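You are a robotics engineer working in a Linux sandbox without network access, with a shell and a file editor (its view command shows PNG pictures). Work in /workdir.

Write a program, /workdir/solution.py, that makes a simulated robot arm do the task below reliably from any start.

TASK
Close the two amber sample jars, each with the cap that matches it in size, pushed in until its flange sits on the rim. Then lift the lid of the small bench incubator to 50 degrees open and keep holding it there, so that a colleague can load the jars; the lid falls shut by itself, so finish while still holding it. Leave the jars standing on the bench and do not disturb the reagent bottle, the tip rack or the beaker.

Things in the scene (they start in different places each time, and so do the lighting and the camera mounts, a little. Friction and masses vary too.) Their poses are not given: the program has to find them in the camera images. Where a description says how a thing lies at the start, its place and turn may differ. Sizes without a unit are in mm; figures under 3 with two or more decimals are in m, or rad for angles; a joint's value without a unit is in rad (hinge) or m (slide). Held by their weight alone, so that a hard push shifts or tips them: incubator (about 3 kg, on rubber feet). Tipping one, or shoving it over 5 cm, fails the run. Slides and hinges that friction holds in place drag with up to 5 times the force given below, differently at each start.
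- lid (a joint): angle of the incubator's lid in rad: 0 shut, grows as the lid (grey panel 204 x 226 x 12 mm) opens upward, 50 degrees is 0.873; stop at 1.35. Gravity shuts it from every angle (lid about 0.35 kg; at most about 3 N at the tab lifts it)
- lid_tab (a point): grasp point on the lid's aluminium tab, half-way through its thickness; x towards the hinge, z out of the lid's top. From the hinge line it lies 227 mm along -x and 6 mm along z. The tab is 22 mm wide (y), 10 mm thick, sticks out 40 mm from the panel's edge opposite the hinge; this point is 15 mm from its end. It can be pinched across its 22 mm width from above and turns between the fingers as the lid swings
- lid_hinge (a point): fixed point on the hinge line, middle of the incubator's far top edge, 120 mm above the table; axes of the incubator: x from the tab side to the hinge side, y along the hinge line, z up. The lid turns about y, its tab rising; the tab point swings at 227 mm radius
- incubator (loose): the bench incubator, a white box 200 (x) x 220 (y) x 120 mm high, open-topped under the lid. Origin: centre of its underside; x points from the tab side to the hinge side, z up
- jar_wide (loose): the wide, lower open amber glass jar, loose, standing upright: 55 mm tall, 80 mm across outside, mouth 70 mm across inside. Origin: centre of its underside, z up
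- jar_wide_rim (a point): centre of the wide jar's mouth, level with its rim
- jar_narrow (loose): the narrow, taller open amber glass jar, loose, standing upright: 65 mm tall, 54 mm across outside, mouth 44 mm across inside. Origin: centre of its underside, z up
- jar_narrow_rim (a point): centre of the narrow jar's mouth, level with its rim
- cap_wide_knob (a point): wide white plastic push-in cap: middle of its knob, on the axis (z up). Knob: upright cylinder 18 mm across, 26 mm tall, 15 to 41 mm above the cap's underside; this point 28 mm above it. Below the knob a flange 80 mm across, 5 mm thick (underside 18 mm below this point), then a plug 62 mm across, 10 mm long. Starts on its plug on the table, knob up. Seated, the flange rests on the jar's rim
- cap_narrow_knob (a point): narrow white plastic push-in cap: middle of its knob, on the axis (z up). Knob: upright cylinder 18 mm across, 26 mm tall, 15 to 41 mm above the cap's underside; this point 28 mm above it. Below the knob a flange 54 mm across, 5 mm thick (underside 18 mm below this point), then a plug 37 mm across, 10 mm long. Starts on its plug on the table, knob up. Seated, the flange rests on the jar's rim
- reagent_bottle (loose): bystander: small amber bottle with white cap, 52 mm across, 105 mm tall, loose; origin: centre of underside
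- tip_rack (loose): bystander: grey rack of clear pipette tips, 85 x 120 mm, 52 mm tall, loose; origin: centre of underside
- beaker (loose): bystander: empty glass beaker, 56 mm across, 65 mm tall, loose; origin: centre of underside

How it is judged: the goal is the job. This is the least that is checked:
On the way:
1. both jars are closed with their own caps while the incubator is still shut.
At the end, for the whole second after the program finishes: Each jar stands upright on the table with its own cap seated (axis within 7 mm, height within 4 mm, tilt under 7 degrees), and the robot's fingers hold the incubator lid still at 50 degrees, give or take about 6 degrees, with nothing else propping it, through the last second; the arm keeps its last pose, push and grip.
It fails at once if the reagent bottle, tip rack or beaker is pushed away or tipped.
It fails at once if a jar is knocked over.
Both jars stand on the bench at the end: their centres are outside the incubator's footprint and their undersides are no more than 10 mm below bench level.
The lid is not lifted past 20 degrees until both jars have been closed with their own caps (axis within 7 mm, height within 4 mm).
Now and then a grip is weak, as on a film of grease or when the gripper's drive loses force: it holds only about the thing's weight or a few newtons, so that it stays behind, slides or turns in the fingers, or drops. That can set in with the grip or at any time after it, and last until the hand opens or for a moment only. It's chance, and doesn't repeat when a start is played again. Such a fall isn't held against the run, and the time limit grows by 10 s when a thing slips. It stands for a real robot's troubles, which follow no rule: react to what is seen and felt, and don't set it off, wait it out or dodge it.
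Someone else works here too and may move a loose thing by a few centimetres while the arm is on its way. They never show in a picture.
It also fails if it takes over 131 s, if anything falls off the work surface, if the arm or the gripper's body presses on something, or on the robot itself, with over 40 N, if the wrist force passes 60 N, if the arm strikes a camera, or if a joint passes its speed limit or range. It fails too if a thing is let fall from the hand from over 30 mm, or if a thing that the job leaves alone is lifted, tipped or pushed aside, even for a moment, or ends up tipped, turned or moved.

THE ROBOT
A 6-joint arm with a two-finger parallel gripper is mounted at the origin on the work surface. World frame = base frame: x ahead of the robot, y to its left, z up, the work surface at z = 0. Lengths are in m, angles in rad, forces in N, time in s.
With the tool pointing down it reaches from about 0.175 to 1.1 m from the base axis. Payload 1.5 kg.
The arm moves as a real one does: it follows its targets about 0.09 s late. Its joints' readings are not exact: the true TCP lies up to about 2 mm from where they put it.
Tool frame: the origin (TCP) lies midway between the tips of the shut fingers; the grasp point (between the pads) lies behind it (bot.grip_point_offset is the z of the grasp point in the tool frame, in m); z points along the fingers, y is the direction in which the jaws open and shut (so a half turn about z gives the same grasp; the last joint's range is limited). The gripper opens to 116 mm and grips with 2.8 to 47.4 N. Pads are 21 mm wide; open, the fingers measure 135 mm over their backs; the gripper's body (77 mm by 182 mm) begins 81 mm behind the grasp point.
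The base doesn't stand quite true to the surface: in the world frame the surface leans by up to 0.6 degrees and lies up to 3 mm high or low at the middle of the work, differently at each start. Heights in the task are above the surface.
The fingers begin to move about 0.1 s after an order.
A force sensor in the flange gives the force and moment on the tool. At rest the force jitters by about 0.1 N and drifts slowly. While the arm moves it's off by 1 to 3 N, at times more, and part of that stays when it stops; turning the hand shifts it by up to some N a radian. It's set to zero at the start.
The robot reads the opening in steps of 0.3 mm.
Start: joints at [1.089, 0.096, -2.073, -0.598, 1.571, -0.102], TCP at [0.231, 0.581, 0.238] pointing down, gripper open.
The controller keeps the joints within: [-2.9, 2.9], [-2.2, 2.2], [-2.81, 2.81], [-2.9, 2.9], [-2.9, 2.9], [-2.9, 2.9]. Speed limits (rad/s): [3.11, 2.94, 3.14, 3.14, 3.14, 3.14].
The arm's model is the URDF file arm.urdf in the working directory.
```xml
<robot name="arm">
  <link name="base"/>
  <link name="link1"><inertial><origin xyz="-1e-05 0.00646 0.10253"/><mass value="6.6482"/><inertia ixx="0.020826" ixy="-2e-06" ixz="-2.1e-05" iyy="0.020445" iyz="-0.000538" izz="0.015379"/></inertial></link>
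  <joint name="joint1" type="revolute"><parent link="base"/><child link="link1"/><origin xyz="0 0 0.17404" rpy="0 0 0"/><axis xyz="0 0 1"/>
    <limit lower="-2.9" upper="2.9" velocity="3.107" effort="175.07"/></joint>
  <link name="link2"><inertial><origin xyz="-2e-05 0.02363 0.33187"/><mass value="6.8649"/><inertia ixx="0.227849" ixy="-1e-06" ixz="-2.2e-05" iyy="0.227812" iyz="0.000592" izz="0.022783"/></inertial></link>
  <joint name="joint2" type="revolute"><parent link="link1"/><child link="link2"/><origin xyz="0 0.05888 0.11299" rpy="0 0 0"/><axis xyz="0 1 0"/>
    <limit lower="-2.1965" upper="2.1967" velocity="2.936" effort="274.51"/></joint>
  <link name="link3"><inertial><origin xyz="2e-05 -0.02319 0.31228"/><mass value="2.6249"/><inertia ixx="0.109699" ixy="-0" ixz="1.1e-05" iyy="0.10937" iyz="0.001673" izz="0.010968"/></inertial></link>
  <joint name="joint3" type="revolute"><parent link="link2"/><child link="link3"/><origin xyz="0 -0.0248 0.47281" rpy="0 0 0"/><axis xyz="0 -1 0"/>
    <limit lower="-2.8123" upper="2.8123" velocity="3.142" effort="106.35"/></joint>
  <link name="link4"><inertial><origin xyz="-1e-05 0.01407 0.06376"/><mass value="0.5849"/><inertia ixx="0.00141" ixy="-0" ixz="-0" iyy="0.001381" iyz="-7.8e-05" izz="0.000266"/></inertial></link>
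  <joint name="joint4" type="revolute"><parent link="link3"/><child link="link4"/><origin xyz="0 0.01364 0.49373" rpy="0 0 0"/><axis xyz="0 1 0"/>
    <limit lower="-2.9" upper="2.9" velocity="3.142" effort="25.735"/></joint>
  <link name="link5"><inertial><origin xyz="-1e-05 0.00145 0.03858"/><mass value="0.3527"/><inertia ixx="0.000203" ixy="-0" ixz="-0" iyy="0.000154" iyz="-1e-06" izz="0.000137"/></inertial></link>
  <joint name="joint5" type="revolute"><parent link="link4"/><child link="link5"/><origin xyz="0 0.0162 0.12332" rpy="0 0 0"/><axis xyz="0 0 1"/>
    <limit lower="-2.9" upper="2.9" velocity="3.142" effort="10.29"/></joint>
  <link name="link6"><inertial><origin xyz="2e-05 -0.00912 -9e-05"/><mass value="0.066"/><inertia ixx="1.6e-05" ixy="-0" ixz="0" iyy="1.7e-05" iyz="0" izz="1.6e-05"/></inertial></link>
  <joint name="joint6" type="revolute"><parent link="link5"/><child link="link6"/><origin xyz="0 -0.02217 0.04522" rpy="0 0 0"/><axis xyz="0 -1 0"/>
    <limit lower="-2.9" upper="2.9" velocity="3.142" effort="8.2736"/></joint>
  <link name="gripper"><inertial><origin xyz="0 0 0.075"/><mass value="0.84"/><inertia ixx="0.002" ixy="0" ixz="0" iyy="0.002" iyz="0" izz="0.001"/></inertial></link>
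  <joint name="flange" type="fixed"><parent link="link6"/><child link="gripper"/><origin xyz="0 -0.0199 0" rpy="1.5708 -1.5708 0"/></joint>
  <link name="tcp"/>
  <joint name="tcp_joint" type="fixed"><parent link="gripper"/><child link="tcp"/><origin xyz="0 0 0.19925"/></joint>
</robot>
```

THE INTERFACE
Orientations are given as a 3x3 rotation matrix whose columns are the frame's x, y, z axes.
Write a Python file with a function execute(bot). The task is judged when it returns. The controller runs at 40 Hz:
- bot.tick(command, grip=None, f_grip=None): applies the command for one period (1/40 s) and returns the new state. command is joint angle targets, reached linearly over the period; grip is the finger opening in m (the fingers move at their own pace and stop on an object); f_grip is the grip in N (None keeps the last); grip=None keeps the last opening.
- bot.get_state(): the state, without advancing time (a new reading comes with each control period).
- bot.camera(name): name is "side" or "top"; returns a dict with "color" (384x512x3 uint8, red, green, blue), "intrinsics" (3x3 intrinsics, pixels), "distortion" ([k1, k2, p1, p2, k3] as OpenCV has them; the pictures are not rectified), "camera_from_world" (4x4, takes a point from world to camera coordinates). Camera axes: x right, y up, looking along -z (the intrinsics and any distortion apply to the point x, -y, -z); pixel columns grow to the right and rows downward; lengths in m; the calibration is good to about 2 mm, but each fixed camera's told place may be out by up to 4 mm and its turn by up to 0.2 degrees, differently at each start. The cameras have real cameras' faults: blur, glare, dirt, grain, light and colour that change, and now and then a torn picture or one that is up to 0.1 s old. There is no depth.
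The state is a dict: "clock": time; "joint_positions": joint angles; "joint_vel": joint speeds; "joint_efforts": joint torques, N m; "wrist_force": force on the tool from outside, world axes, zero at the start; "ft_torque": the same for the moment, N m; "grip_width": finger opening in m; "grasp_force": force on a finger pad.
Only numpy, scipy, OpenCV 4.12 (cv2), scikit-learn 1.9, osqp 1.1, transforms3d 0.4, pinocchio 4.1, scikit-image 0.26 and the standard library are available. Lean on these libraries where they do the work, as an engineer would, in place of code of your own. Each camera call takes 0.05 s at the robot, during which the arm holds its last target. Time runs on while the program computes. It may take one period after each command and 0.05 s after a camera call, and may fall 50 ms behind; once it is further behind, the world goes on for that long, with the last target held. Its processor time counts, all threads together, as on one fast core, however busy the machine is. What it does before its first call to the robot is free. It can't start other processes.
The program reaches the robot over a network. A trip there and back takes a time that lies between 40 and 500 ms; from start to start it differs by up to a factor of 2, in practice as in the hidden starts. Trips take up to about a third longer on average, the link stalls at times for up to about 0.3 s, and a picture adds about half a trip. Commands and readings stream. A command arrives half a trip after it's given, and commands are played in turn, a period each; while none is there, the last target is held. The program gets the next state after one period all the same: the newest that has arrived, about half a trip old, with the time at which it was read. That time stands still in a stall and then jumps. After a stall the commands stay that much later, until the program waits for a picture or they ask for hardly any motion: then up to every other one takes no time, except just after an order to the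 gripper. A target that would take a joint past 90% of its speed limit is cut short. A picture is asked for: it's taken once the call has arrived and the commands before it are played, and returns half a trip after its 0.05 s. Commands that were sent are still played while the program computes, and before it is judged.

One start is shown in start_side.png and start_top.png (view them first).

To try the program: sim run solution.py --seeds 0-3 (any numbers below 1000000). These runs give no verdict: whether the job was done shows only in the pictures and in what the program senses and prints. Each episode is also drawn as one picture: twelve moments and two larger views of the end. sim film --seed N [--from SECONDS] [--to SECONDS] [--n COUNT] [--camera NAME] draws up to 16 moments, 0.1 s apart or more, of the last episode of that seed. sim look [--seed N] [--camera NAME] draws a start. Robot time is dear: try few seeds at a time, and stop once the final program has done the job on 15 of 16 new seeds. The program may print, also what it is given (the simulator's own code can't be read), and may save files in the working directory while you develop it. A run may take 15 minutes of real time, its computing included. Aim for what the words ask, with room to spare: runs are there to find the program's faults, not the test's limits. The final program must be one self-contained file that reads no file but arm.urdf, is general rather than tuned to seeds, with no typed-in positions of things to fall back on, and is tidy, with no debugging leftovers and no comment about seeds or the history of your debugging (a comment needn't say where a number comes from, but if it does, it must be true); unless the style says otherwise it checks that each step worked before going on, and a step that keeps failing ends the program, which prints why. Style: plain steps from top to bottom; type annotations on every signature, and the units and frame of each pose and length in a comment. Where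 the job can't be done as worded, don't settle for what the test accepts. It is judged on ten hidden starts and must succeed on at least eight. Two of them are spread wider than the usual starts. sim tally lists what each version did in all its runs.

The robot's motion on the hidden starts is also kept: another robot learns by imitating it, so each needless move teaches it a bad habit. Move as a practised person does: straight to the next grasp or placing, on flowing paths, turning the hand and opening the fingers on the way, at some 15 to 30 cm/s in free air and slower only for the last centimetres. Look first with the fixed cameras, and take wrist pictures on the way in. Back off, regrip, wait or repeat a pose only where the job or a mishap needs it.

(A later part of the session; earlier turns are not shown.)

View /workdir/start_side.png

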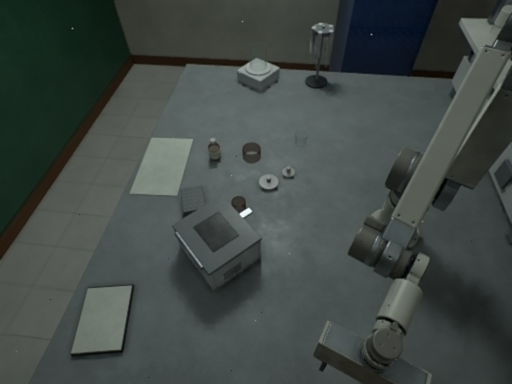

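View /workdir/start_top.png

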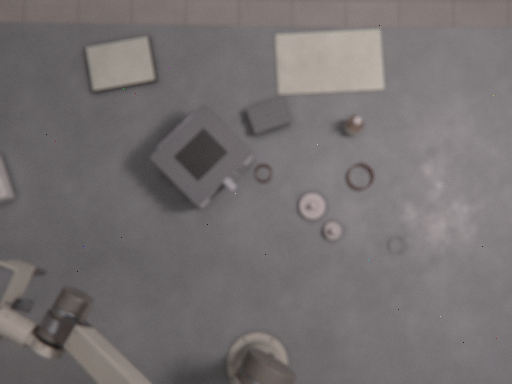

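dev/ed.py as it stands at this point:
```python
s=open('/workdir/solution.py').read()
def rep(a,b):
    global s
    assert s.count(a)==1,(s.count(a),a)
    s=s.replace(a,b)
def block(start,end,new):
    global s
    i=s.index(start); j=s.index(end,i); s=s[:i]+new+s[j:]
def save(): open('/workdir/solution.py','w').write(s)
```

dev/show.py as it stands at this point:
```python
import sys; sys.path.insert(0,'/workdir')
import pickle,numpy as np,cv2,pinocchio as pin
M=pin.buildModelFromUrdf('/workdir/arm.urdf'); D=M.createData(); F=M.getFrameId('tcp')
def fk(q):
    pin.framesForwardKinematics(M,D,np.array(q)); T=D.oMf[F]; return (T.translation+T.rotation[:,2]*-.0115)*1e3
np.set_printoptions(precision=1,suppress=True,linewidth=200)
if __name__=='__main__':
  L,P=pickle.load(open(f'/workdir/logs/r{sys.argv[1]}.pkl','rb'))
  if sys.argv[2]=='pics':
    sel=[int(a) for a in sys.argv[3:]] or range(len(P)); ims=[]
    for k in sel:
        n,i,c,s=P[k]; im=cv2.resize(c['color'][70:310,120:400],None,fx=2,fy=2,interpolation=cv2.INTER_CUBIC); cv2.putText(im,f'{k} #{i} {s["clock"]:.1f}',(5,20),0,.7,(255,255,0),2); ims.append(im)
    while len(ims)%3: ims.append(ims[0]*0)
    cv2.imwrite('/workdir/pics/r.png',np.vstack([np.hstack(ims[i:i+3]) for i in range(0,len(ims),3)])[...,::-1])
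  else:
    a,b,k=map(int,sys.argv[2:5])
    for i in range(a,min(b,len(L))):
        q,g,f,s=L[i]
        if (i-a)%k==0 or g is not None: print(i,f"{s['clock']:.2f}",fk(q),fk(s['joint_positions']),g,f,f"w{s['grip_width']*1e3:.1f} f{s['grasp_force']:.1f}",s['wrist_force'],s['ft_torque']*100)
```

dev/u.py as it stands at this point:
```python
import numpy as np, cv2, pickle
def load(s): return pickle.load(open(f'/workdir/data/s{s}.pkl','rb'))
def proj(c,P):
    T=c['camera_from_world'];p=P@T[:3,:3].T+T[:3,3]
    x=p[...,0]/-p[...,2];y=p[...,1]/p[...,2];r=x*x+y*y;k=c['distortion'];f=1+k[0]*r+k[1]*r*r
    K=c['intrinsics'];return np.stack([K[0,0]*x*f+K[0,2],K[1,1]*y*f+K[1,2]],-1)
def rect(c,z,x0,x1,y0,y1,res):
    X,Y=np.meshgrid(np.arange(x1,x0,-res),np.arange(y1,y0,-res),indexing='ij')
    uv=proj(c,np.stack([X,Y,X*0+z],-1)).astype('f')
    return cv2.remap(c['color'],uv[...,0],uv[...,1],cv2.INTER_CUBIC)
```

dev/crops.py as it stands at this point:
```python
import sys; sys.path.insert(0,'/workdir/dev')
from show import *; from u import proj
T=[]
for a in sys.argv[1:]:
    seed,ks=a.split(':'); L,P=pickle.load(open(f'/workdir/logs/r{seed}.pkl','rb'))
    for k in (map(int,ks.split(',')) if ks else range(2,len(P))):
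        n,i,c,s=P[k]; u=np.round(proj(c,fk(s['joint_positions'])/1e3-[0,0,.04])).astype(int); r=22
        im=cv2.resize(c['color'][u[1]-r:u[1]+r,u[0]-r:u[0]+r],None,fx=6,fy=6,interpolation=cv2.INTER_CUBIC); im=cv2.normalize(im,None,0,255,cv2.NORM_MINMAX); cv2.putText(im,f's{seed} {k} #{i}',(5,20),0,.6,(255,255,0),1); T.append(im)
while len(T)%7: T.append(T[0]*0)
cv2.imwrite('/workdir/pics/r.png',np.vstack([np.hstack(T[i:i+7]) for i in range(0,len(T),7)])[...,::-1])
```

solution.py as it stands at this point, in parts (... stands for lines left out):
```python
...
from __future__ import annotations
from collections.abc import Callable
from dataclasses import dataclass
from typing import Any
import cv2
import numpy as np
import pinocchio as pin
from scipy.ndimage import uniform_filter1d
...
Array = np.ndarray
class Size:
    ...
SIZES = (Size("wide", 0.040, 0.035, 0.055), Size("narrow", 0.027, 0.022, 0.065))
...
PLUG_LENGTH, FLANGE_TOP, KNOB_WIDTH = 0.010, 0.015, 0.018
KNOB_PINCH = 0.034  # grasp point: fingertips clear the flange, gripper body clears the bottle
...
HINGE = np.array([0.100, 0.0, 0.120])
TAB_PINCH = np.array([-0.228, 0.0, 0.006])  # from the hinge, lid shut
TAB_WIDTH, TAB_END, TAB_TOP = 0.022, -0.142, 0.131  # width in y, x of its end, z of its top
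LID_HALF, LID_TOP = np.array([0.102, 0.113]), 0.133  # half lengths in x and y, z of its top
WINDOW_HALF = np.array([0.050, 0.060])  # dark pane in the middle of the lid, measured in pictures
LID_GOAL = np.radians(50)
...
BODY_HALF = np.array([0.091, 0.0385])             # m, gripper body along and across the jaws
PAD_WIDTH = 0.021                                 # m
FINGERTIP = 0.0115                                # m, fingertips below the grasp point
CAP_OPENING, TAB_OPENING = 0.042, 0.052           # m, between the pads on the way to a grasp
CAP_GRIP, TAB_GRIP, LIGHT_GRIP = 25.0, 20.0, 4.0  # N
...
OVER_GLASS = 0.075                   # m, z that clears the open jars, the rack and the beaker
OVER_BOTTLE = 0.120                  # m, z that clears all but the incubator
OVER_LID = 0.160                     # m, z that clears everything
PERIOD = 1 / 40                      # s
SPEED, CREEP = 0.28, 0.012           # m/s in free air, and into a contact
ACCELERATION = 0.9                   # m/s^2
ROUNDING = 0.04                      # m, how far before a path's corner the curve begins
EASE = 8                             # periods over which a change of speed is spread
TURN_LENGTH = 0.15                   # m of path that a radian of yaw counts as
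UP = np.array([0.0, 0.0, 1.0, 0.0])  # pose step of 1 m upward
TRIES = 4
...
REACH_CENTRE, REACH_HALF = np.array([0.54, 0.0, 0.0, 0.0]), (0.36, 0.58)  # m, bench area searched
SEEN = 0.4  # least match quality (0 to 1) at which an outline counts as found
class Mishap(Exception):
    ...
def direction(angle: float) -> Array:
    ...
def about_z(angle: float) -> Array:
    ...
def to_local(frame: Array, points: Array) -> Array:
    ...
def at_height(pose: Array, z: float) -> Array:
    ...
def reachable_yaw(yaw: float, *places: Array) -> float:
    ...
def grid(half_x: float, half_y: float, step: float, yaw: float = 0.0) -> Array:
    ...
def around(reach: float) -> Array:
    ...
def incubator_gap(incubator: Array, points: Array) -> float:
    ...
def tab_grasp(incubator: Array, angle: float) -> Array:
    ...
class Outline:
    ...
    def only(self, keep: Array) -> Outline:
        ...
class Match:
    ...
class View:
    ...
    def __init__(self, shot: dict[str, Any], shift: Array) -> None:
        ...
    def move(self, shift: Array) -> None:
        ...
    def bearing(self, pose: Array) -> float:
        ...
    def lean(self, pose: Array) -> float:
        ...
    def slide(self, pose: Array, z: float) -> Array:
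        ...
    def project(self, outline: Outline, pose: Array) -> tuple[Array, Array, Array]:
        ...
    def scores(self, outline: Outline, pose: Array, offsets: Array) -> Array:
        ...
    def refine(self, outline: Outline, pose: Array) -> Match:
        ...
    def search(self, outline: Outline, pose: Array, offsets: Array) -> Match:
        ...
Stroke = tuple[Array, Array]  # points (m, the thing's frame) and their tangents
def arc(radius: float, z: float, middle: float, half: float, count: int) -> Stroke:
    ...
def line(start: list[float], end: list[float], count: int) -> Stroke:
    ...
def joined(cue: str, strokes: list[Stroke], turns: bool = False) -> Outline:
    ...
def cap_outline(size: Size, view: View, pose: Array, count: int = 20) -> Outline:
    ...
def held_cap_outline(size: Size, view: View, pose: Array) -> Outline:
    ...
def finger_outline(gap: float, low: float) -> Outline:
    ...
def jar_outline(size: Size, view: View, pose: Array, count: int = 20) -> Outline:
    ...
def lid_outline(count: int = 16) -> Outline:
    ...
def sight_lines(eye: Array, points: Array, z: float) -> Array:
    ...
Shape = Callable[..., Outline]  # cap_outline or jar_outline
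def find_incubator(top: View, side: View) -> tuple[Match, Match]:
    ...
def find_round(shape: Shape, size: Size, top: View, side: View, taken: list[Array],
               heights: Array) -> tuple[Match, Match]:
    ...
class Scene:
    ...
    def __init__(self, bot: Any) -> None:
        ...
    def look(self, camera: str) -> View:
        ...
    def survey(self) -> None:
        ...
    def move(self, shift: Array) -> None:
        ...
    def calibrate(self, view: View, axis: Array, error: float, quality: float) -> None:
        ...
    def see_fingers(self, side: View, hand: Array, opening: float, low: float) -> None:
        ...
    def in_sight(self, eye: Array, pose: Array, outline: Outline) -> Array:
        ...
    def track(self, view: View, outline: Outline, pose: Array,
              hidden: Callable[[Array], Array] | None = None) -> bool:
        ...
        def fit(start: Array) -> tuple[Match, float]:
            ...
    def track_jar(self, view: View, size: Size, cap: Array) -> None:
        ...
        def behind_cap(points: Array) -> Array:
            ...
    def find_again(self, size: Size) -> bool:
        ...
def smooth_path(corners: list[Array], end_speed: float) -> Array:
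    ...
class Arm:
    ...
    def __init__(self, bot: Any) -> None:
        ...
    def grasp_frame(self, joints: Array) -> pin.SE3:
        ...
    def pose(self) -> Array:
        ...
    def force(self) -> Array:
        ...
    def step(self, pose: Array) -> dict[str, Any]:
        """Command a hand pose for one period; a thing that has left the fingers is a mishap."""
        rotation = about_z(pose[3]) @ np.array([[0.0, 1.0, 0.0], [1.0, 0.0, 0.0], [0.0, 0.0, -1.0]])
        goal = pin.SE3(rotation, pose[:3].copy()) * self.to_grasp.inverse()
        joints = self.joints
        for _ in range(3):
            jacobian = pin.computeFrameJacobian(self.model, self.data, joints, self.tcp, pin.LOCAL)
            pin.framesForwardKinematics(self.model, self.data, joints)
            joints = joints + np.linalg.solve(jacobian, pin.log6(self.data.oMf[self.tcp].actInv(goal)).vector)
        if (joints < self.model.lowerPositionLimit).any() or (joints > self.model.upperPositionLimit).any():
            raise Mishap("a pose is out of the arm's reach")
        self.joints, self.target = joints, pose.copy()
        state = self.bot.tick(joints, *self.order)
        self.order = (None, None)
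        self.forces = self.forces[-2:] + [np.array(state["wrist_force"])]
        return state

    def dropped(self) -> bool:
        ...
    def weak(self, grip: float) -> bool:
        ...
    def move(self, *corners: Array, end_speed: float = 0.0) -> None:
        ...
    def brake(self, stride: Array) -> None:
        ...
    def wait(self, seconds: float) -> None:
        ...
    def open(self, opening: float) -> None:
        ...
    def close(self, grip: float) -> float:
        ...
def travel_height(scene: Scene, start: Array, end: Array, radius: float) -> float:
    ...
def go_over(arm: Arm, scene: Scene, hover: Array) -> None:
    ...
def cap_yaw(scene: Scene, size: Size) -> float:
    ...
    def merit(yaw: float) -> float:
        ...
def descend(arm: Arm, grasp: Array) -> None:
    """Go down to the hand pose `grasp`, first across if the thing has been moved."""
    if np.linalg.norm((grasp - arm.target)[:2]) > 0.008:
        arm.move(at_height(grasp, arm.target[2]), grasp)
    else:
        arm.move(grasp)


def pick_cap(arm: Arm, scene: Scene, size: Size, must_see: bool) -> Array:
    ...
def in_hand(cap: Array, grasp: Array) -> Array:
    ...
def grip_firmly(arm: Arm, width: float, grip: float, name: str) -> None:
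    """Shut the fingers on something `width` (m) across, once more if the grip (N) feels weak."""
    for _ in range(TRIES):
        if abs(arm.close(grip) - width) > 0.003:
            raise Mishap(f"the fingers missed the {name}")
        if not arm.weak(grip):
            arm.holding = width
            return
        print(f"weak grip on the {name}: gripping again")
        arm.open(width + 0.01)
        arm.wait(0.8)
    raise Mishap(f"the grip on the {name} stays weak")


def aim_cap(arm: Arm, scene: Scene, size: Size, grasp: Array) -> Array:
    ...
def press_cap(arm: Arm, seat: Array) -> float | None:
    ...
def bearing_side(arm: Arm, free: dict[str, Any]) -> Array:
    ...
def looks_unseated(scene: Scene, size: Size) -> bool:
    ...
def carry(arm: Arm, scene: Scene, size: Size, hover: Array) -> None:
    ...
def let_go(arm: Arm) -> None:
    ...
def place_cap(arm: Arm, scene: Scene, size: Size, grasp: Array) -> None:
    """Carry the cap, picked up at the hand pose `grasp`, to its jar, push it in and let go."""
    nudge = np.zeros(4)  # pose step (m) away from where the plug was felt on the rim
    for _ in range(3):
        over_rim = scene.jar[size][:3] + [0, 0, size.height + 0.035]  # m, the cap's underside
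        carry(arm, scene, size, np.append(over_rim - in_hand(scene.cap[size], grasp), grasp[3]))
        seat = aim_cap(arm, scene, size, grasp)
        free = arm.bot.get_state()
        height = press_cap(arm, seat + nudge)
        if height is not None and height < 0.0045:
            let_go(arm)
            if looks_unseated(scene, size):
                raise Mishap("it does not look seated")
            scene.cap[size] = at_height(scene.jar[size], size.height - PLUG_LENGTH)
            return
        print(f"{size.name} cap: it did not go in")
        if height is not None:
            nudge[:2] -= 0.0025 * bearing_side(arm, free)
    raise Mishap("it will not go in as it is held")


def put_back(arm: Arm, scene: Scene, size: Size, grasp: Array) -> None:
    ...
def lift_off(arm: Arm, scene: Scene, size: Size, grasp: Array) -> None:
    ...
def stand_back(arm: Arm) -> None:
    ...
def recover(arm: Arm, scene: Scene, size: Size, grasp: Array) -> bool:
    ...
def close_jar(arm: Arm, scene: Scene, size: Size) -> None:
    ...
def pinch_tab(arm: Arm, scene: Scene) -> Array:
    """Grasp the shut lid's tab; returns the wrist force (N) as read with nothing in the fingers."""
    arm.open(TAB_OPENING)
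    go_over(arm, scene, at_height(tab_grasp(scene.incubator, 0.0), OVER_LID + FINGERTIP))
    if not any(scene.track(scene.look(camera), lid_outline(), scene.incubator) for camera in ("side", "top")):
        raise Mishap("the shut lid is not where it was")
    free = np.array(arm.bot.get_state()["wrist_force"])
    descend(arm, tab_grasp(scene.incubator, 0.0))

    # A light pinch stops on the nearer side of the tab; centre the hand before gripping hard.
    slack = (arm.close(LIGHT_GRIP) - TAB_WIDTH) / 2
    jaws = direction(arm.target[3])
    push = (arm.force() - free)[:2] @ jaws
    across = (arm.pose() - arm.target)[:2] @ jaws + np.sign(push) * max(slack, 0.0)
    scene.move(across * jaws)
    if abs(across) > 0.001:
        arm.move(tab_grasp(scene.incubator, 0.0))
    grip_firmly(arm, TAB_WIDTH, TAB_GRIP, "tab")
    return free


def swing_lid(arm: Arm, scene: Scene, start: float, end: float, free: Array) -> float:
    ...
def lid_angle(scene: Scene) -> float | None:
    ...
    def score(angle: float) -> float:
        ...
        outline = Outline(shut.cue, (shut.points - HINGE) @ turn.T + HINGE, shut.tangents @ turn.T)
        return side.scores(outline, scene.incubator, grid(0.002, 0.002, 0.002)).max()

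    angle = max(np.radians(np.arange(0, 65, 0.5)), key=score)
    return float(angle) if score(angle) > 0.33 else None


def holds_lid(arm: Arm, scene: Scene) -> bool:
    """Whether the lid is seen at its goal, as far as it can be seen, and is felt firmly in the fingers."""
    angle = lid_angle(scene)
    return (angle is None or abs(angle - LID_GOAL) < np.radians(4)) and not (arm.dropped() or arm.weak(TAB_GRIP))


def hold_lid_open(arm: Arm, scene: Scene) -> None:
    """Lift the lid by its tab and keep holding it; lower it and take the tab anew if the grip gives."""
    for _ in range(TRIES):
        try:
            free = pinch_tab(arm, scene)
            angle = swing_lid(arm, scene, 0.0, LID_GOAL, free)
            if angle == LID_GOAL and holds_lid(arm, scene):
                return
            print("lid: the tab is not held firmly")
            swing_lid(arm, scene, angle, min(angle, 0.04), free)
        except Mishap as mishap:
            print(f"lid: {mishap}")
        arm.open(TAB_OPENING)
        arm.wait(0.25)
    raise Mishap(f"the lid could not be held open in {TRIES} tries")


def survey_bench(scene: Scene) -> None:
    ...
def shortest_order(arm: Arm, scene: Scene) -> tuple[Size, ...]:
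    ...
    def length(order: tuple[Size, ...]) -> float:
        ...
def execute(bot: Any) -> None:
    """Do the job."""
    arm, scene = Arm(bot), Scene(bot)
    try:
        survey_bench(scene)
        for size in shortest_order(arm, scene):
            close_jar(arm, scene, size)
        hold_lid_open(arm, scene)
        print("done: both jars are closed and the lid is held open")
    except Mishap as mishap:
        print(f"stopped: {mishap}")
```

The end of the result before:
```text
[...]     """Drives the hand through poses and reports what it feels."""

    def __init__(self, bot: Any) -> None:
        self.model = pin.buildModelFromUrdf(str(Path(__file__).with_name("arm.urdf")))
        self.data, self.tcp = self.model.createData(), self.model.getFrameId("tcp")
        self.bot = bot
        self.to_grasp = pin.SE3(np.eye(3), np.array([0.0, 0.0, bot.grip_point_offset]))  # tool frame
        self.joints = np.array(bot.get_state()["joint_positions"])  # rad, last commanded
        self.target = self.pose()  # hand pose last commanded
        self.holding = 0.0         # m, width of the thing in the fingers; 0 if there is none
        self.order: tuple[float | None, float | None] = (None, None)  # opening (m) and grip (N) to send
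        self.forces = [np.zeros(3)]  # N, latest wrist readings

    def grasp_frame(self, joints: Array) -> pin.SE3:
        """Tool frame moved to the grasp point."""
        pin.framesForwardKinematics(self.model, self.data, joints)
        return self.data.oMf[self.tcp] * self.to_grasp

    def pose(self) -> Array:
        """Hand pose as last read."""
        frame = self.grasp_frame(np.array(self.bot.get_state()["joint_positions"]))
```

```bash
cd /workdir/dev; python - <<'E'
from ed import *
rep('"""Command a hand pose for one period; a thing that has left the fingers is a mishap."""','"""Command a hand pose, and any waiting order to the fingers, for one period."""')
rep('across, once more if the grip','across, and again if the grip')
rep('''first across if the thing has been moved."""
    if np.linalg.norm((grasp - arm.target)[:2]) > 0.008:''','''first across or round if the thing has been moved."""
    if np.linalg.norm((grasp - arm.target)[:2]) > 0.008 or abs(grasp[3] - arm.target[3]) > 0.15:''')
block('def holds_lid','def hold_lid_open','''def holds_lid(arm: Arm, scene: Scene) -> bool:
    """Whether the tab is felt firmly in the fingers and the lid, if it shows, is seen at its goal."""
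    angle = lid_angle(scene)
    if arm.dropped() or arm.weak(TAB_GRIP):
        return False
    if angle is None:
        return True
    print(f"lid: seen at {np.degrees(angle):.1f} degrees")
    return bool(abs(angle - LID_GOAL) < np.radians(4))


''')
rep('''        if height is not None and height < 0.0045:
''','''        if height is not None and height < 0.0045:  # on the rim it would stop a plug's length high
''')
rep('''            close_jar(arm, scene, size)
''','''            close_jar(arm, scene, size)
            print(f"{size.name} jar: closed")
''')
rep('''    # A light pinch stops on the nearer side of the tab; centre the hand before gripping hard.
    slack = (arm.close(LIGHT_GRIP) - TAB_WIDTH) / 2
''','''    # A light pinch stops on the nearer side of the tab; centre the hand before gripping hard.
    slack = (arm.close(LIGHT_GRIP) - TAB_WIDTH) / 2  # m, by which the hand is off centre
''')
save()
E
cd ..; md5sum solution.py; sim run solution.py --seeds 100-107 | tee logs/final1.txt | sed 's/peaks (.*limit): //' | grep -v printed:
```

```text
c40cc1e70eec2fc1ead7e25262bf5727  solution.py
seed 100: ran (32.19 s, 0.31 s of it while the program computed)
  {'wrist_N': 18.45, 'joint_speed': 0.48}
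    narrow jar: closed
    wide jar: closed
    lid: seen at 50.5 degrees
    done: both jars are closed and the lid is held open
seed 101: ran (28.14 s, 0.34 s of it while the program computed)
  {'wrist_N': 19.95, 'joint_speed': 0.43}
    wide jar: closed
    narrow jar: closed
    lid: seen at 51.0 degrees
    done: both jars are closed and the lid is held open
seed 102: ran (27.92 s, 0.28 s of it while the program computed)
  {'wrist_N': 16.26, 'joint_speed': 0.38}; upsets: ['cap_wide was moved 26 mm at 7.5 s']
    narrow jar: closed
    wide jar: closed
    lid: seen at 51.5 degrees
    done: both jars are closed and the lid is held open
seed 103: ran (28.92 s, 0.43 s of it while the program computed)
  {'wrist_N': 20.58, 'joint_speed': 0.41}; upsets: ['cap_wide was moved 18 mm at 3.6 s']
    narrow jar: closed
    wide jar: closed
    lid: seen at 51.0 degrees
    done: both jars are closed and the lid is held open
seed 104: ran (34.96 s, 0.27 s of it while the program computed)
  {'wrist_N': 32.59, 'joint_speed': 0.42}
    narrow jar: closed
    wide cap: it did not go in
    wide jar: closed
    lid: seen at 50.5 degrees
    done: both jars are closed and the lid is held open
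seed 105: ran (31.95 s, 0.16 s of it while the program computed)
  {'wrist_N': 22.53, 'joint_speed': 0.31}; upsets: ['cap_wide was moved 29 mm at 8.1 s']
    narrow jar: closed
    wide jar: closed
    lid: seen at 52.0 degrees
    done: both jars are closed and the lid is held open
seed 106: ran (32.77 s, 0.66 s of it while the program computed)
  {'wrist_N': 19.36, 'joint_speed': 0.43}
    narrow jar: closed
    wide jar: closed
    lid: seen at 49.0 degrees
    done: both jars are closed and the lid is held open
seed 107: ran (30.57 s, 0.41 s of it while the program computed)
  {'wrist_N': 18.8, 'joint_speed': 0.34}
    wide jar: closed
    narrow jar: closed
    lid: seen at 51.5 degrees
    done: both jars are closed and the lid is held open
seed 100 drawn, picture: /workdir/pics/film_76_100.png
seed 101 drawn, picture: /workdir/pics/film_76_101.png
seed 102 drawn, picture: /workdir/pics/film_76_102.png
seed 103 drawn, picture: /workdir/pics/film_76_103.png
seed 104 drawn, picture: /workdir/pics/film_76_104.png
seed 105 drawn, picture: /workdir/pics/film_76_105.png
seed 106 drawn, picture: /workdir/pics/film_76_106.png
seed 107 drawn, picture: /workdir/pics/film_76_107.png
8 run
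```

```bash
cd /workdir; sim run solution.py --seeds 108-115 | tee logs/final2.txt | sed 's/peaks (.*limit): //' | grep -vE "printed:|drawn"; python - <<'E'
import cv2,glob,numpy as np
for name,R in(('a',range(100,108)),('b',range(108,116))):
    T=[]
    for s in R:
        im=cv2.imread(sorted(glob.glob(f'pics/film_*_{s}.png'))[-1]); t=np.hstack([im[770:990,110:500][:, :],im[770:990,770:1000]]); t=cv2.resize(t,None,fx=1.6,fy=1.6,interpolation=cv2.INTER_CUBIC)
        t=cv2.normalize(t,None,0,255,cv2.NORM_MINMAX); cv2.putText(t,str(s),(5,20),0,.7,(0,255,255),2); T.append(t)
    cv2.imwrite(f'pics/end_{name}.png',np.vstack([np.hstack(T[i:i+2]) for i in range(0,8,2)]))
E
```

View /workdir/pics/end_a.png

View /workdir/pics/end_b.png

```text
seed 108: ran (29.48 s, 0.32 s of it while the program computed)
  {'wrist_N': 24.95, 'joint_speed': 0.51}; upsets: ['cap_wide was moved 27 mm at 3.3 s']
    wide jar: closed
    narrow jar: closed
    lid: seen at 50.5 degrees
    done: both jars are closed and the lid is held open
seed 109: ran (29.7 s, 0.28 s of it while the program computed)
  {'wrist_N': 15.92, 'joint_speed': 0.34}
    wide jar: closed
    narrow jar: closed
    lid: seen at 51.0 degrees
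    done: both jars are closed and the lid is held open
seed 110: ran (28.62 s, 0.26 s of it while the program computed)
  {'wrist_N': 20.79, 'joint_speed': 0.52}
    narrow jar: closed
    wide jar: closed
    lid: seen at 50.5 degrees
    done: both jars are closed and the lid is held open
seed 111: ran (30.23 s, 0.25 s of it while the program computed)
  {'wrist_N': 18.43, 'joint_speed': 0.4}
    wide jar: closed
    narrow jar: closed
    lid: seen at 51.0 degrees
    done: both jars are closed and the lid is held open
seed 112: ran (30.32 s, 0.3 s of it while the program computed)
  {'wrist_N': 21.12, 'joint_speed': 0.36}
    wide jar: closed
    narrow jar: closed
    lid: seen at 50.0 degrees
    done: both jars are closed and the lid is held open
seed 113: ran (29.12 s, 0.21 s of it while the program computed)
  {'wrist_N': 14.41, 'joint_speed': 0.41}
    wide jar: closed
    narrow jar: closed
    lid: seen at 50.5 degrees
    done: both jars are closed and the lid is held open
seed 114: ran (36.02 s, 1.63 s of it while the program computed)
  {'wrist_N': 21.61, 'joint_speed': 0.28}
    wide jar: closed
    narrow cap: it did not go in
    narrow jar: closed
    lid: seen at 49.5 degrees
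    done: both jars are closed and the lid is held open
seed 115: ran (28.73 s, 0.3 s of it while the program computed)
  {'wrist_N': 17.12, 'joint_speed': 0.34}
    narrow jar: closed
    wide jar: closed
    lid: seen at 51.0 degrees
    done: both jars are closed and the lid is held open
8 run
```

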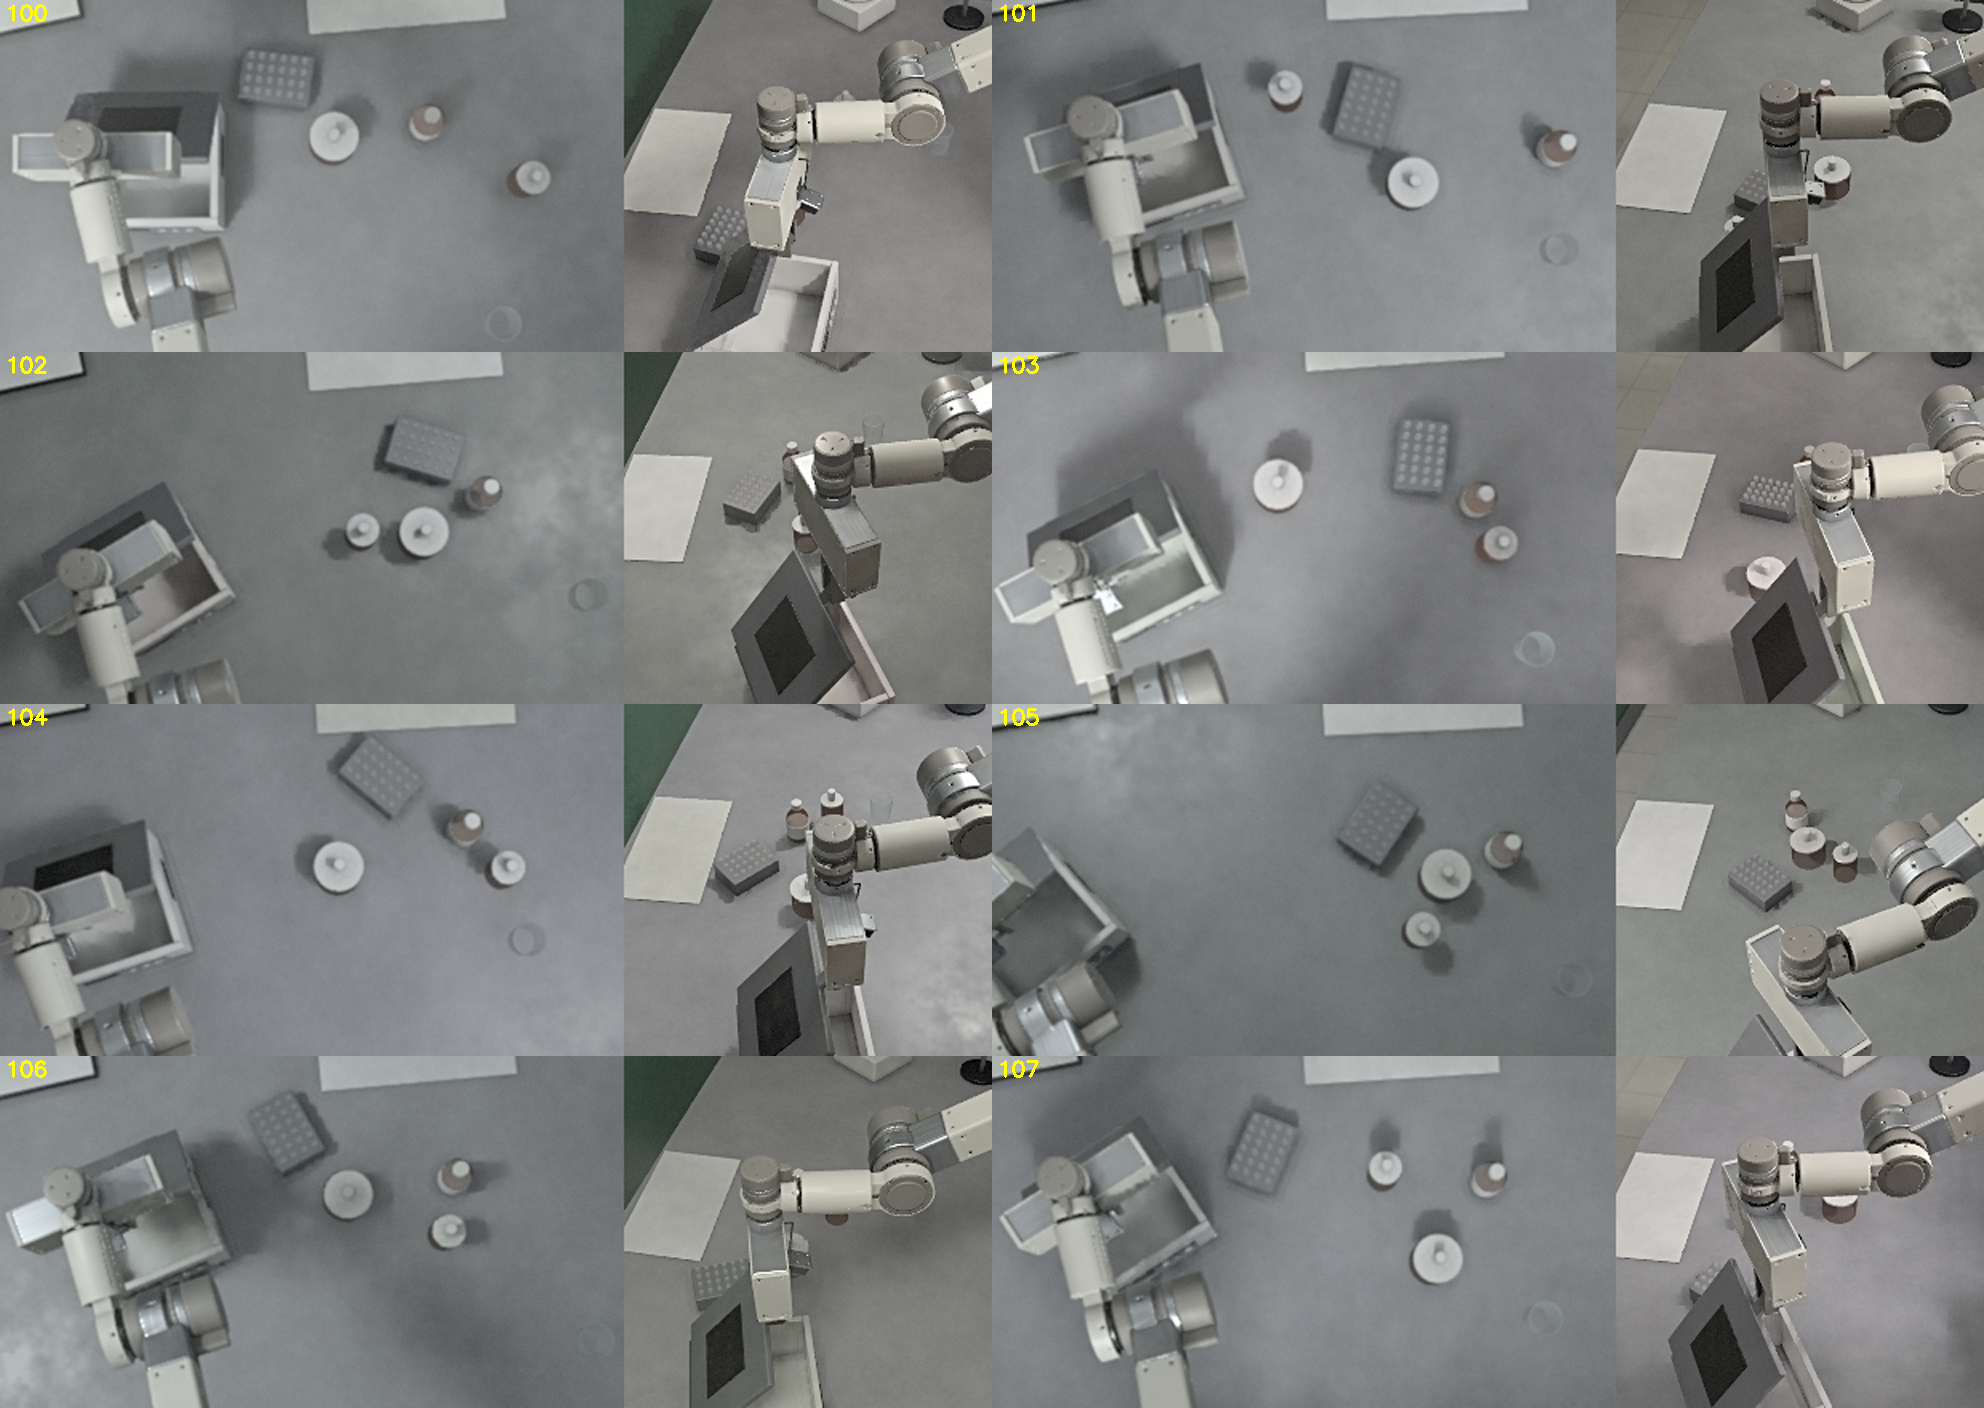

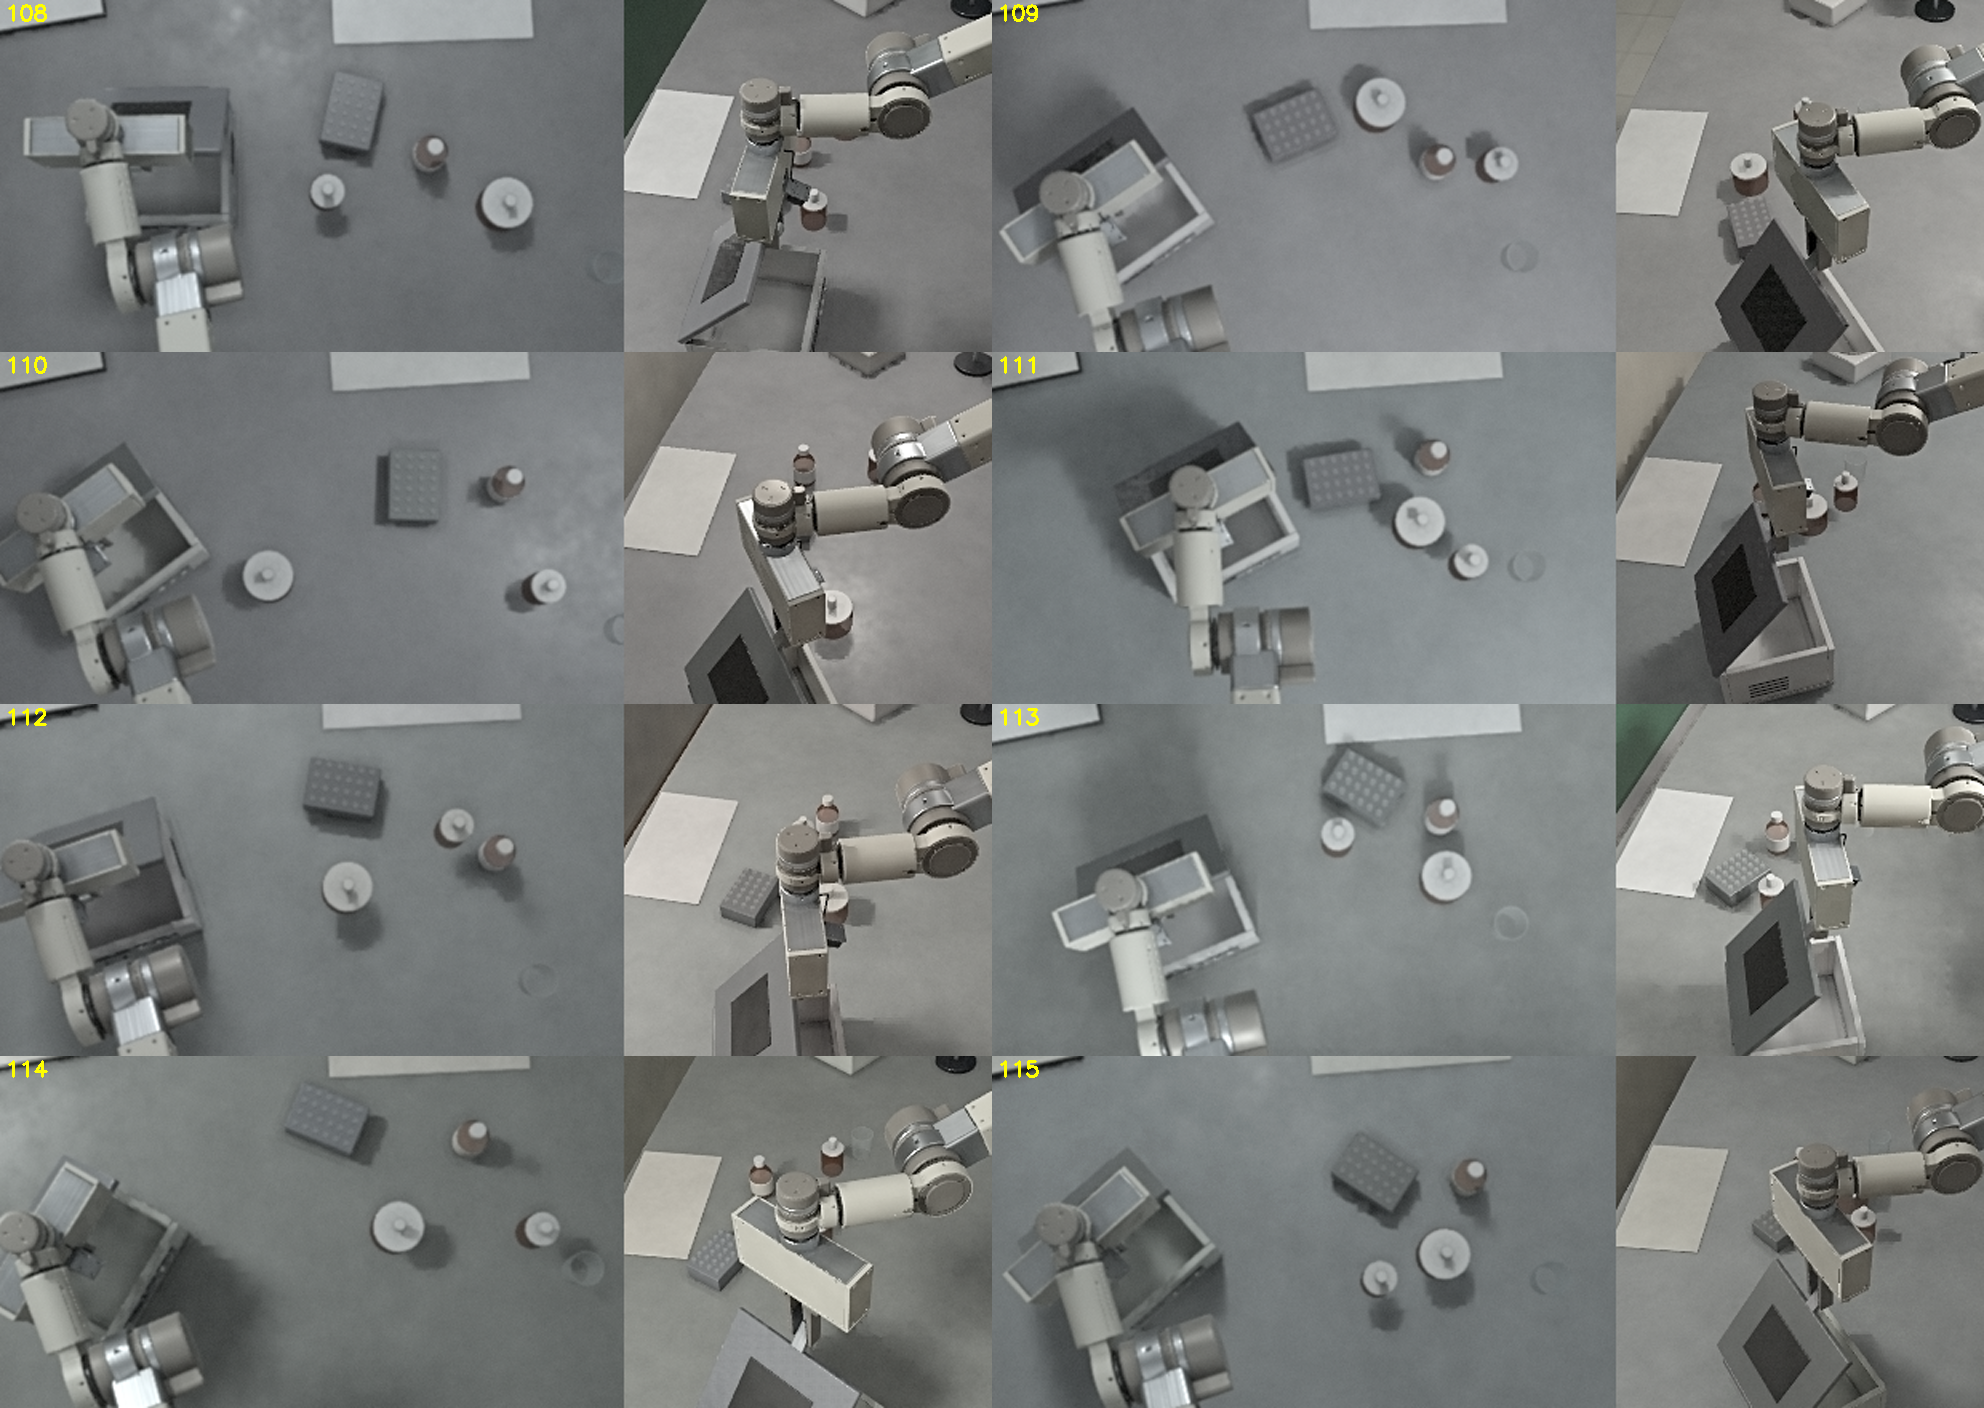

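```bash
cd /workdir; sim tally | tail -4; python - <<'E'
import sys; sys.path.insert(0,'dev')
from show import *; from u import proj
T=[]
for seed in (19,18,15,21):
    L,P=pickle.load(open(f'logs/r{seed}.pkl','rb')); n,i,c,s=P[-1]
    pin.framesForwardKinematics(M,D,s['joint_positions']); X=D.oMf[F]
    xs,hs=np.meshgrid(np.arange(-.16,.16,.0007),np.arange(.24,-.02,-.0007))
    p=X.translation+xs[...,None]*X.rotation[:,0]-(hs[...,None]+.0115)*X.rotation[:,2]
    uv=proj(c,p).astype('f'); im=cv2.normalize(cv2.remap(c['color'],uv[...,0],uv[...,1],cv2.INTER_CUBIC),None,0,255,cv2.NORM_MINMAX)
    for h in(0,.05,.081,.12,.16): r=int((.24-h)/.0007); cv2.line(im,(0,r),(457,r),(0,255,0)); cv2.putText(im,str(int(h*1e3)),(2,r-2),0,.4,(0,255,0))
    for x in(-.1,-.05,0,.05,.1): r=int((x+.16)/.0007); cv2.line(im,(r,0),(r,400),(255,255,0)); cv2.putText(im,str(int(x*1e3)),(r+2,12),0,.4,(255,255,0))
    T.append(im); print(X.rotation[:,0],X.rotation[:,1])
cv2.imwrite('pics/r.png',np.hstack(T)[...,::-1])
E
```

View /workdir/pics/r.png

```text
version 4, dev/logged.py: 3 runs, on seeds 0-2; peak wrist force 28 N, highest fall 1 mm, largest shift of a thing to be left alone 0 mm
version 5, dev/logged.py: 35 runs, on seeds 1-27; peak wrist force 72 N, highest fall 20 mm, largest shift of a thing to be left alone 0 mm
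version 6, dev/inject.py: 6 runs, on seeds 23,30-31,33-34; peak wrist force 30 N, highest fall 66 mm, largest shift of a thing to be left alone 0 mm
version 7, solution.py as it stands: 16 runs, on seeds 100-115; peak wrist force 33 N, highest fall 0 mm, largest shift of a thing to be left alone 0 mm
[ 1.  -0.2 -0. ] [-0.2 -1.   0. ]
[ 1.  -0.2  0. ] [-0.2 -1.  -0. ]
[ 1.  -0.2  0. ] [-0.2 -1.  -0. ]
[0.9 0.5 0. ] [ 0.5 -0.9  0. ]
```

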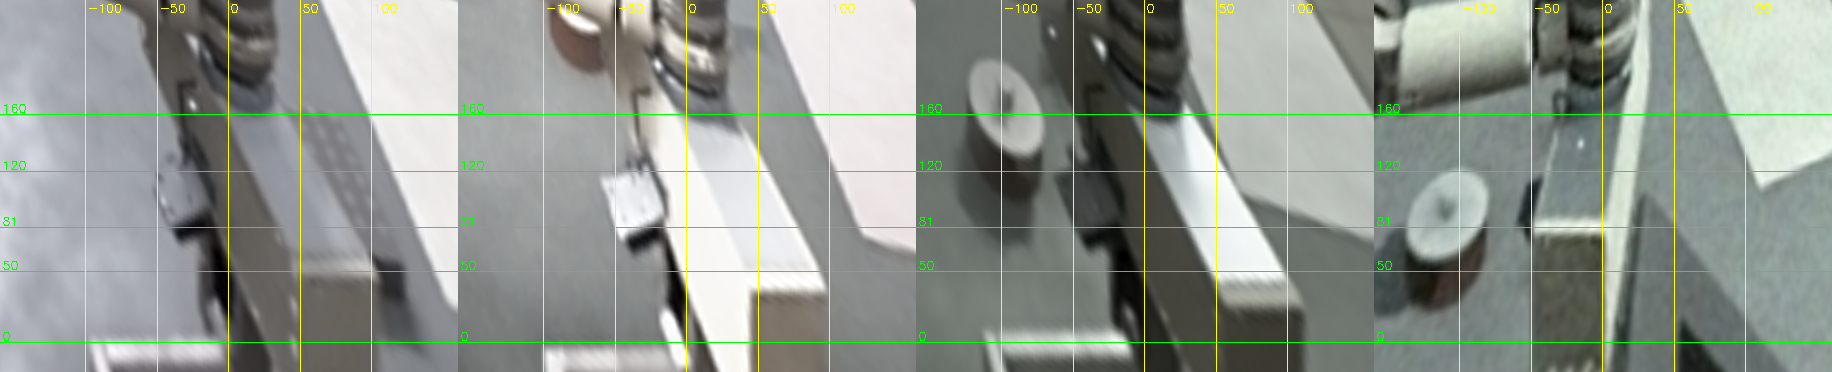

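```bash
cd /workdir && md5sum solution.py && wc -l solution.py && sim tally
```

```text
c40cc1e70eec2fc1ead7e25262bf5727  solution.py
1010 solution.py
version 1, dev/collect.py: 2 runs, on seeds 0-1; peak wrist force 0 N, highest fall 0 mm, largest shift of a thing to be left alone 0 mm
version 2, dev/collect.py: 21 runs, on seeds 2-22; peak wrist force 0 N, highest fall 0 mm, largest shift of a thing to be left alone 0 mm
version 3, dev/probe.py: 1 runs, on seeds 0; peak wrist force 17 N, highest fall 0 mm, largest shift of a thing to be left alone 0 mm
version 4, dev/logged.py: 3 runs, on seeds 0-2; peak wrist force 28 N, highest fall 1 mm, largest shift of a thing to be left alone 0 mm
version 5, dev/logged.py: 35 runs, on seeds 1-27; peak wrist force 72 N, highest fall 20 mm, largest shift of a thing to be left alone 0 mm
version 6, dev/inject.py: 6 runs, on seeds 23,30-31,33-34; peak wrist force 30 N, highest fall 66 mm, largest shift of a thing to be left alone 0 mm
version 7, solution.py as it stands: 16 runs, on seeds 100-115; peak wrist force 33 N, highest fall 0 mm, largest shift of a thing to be left alone 0 mm
```

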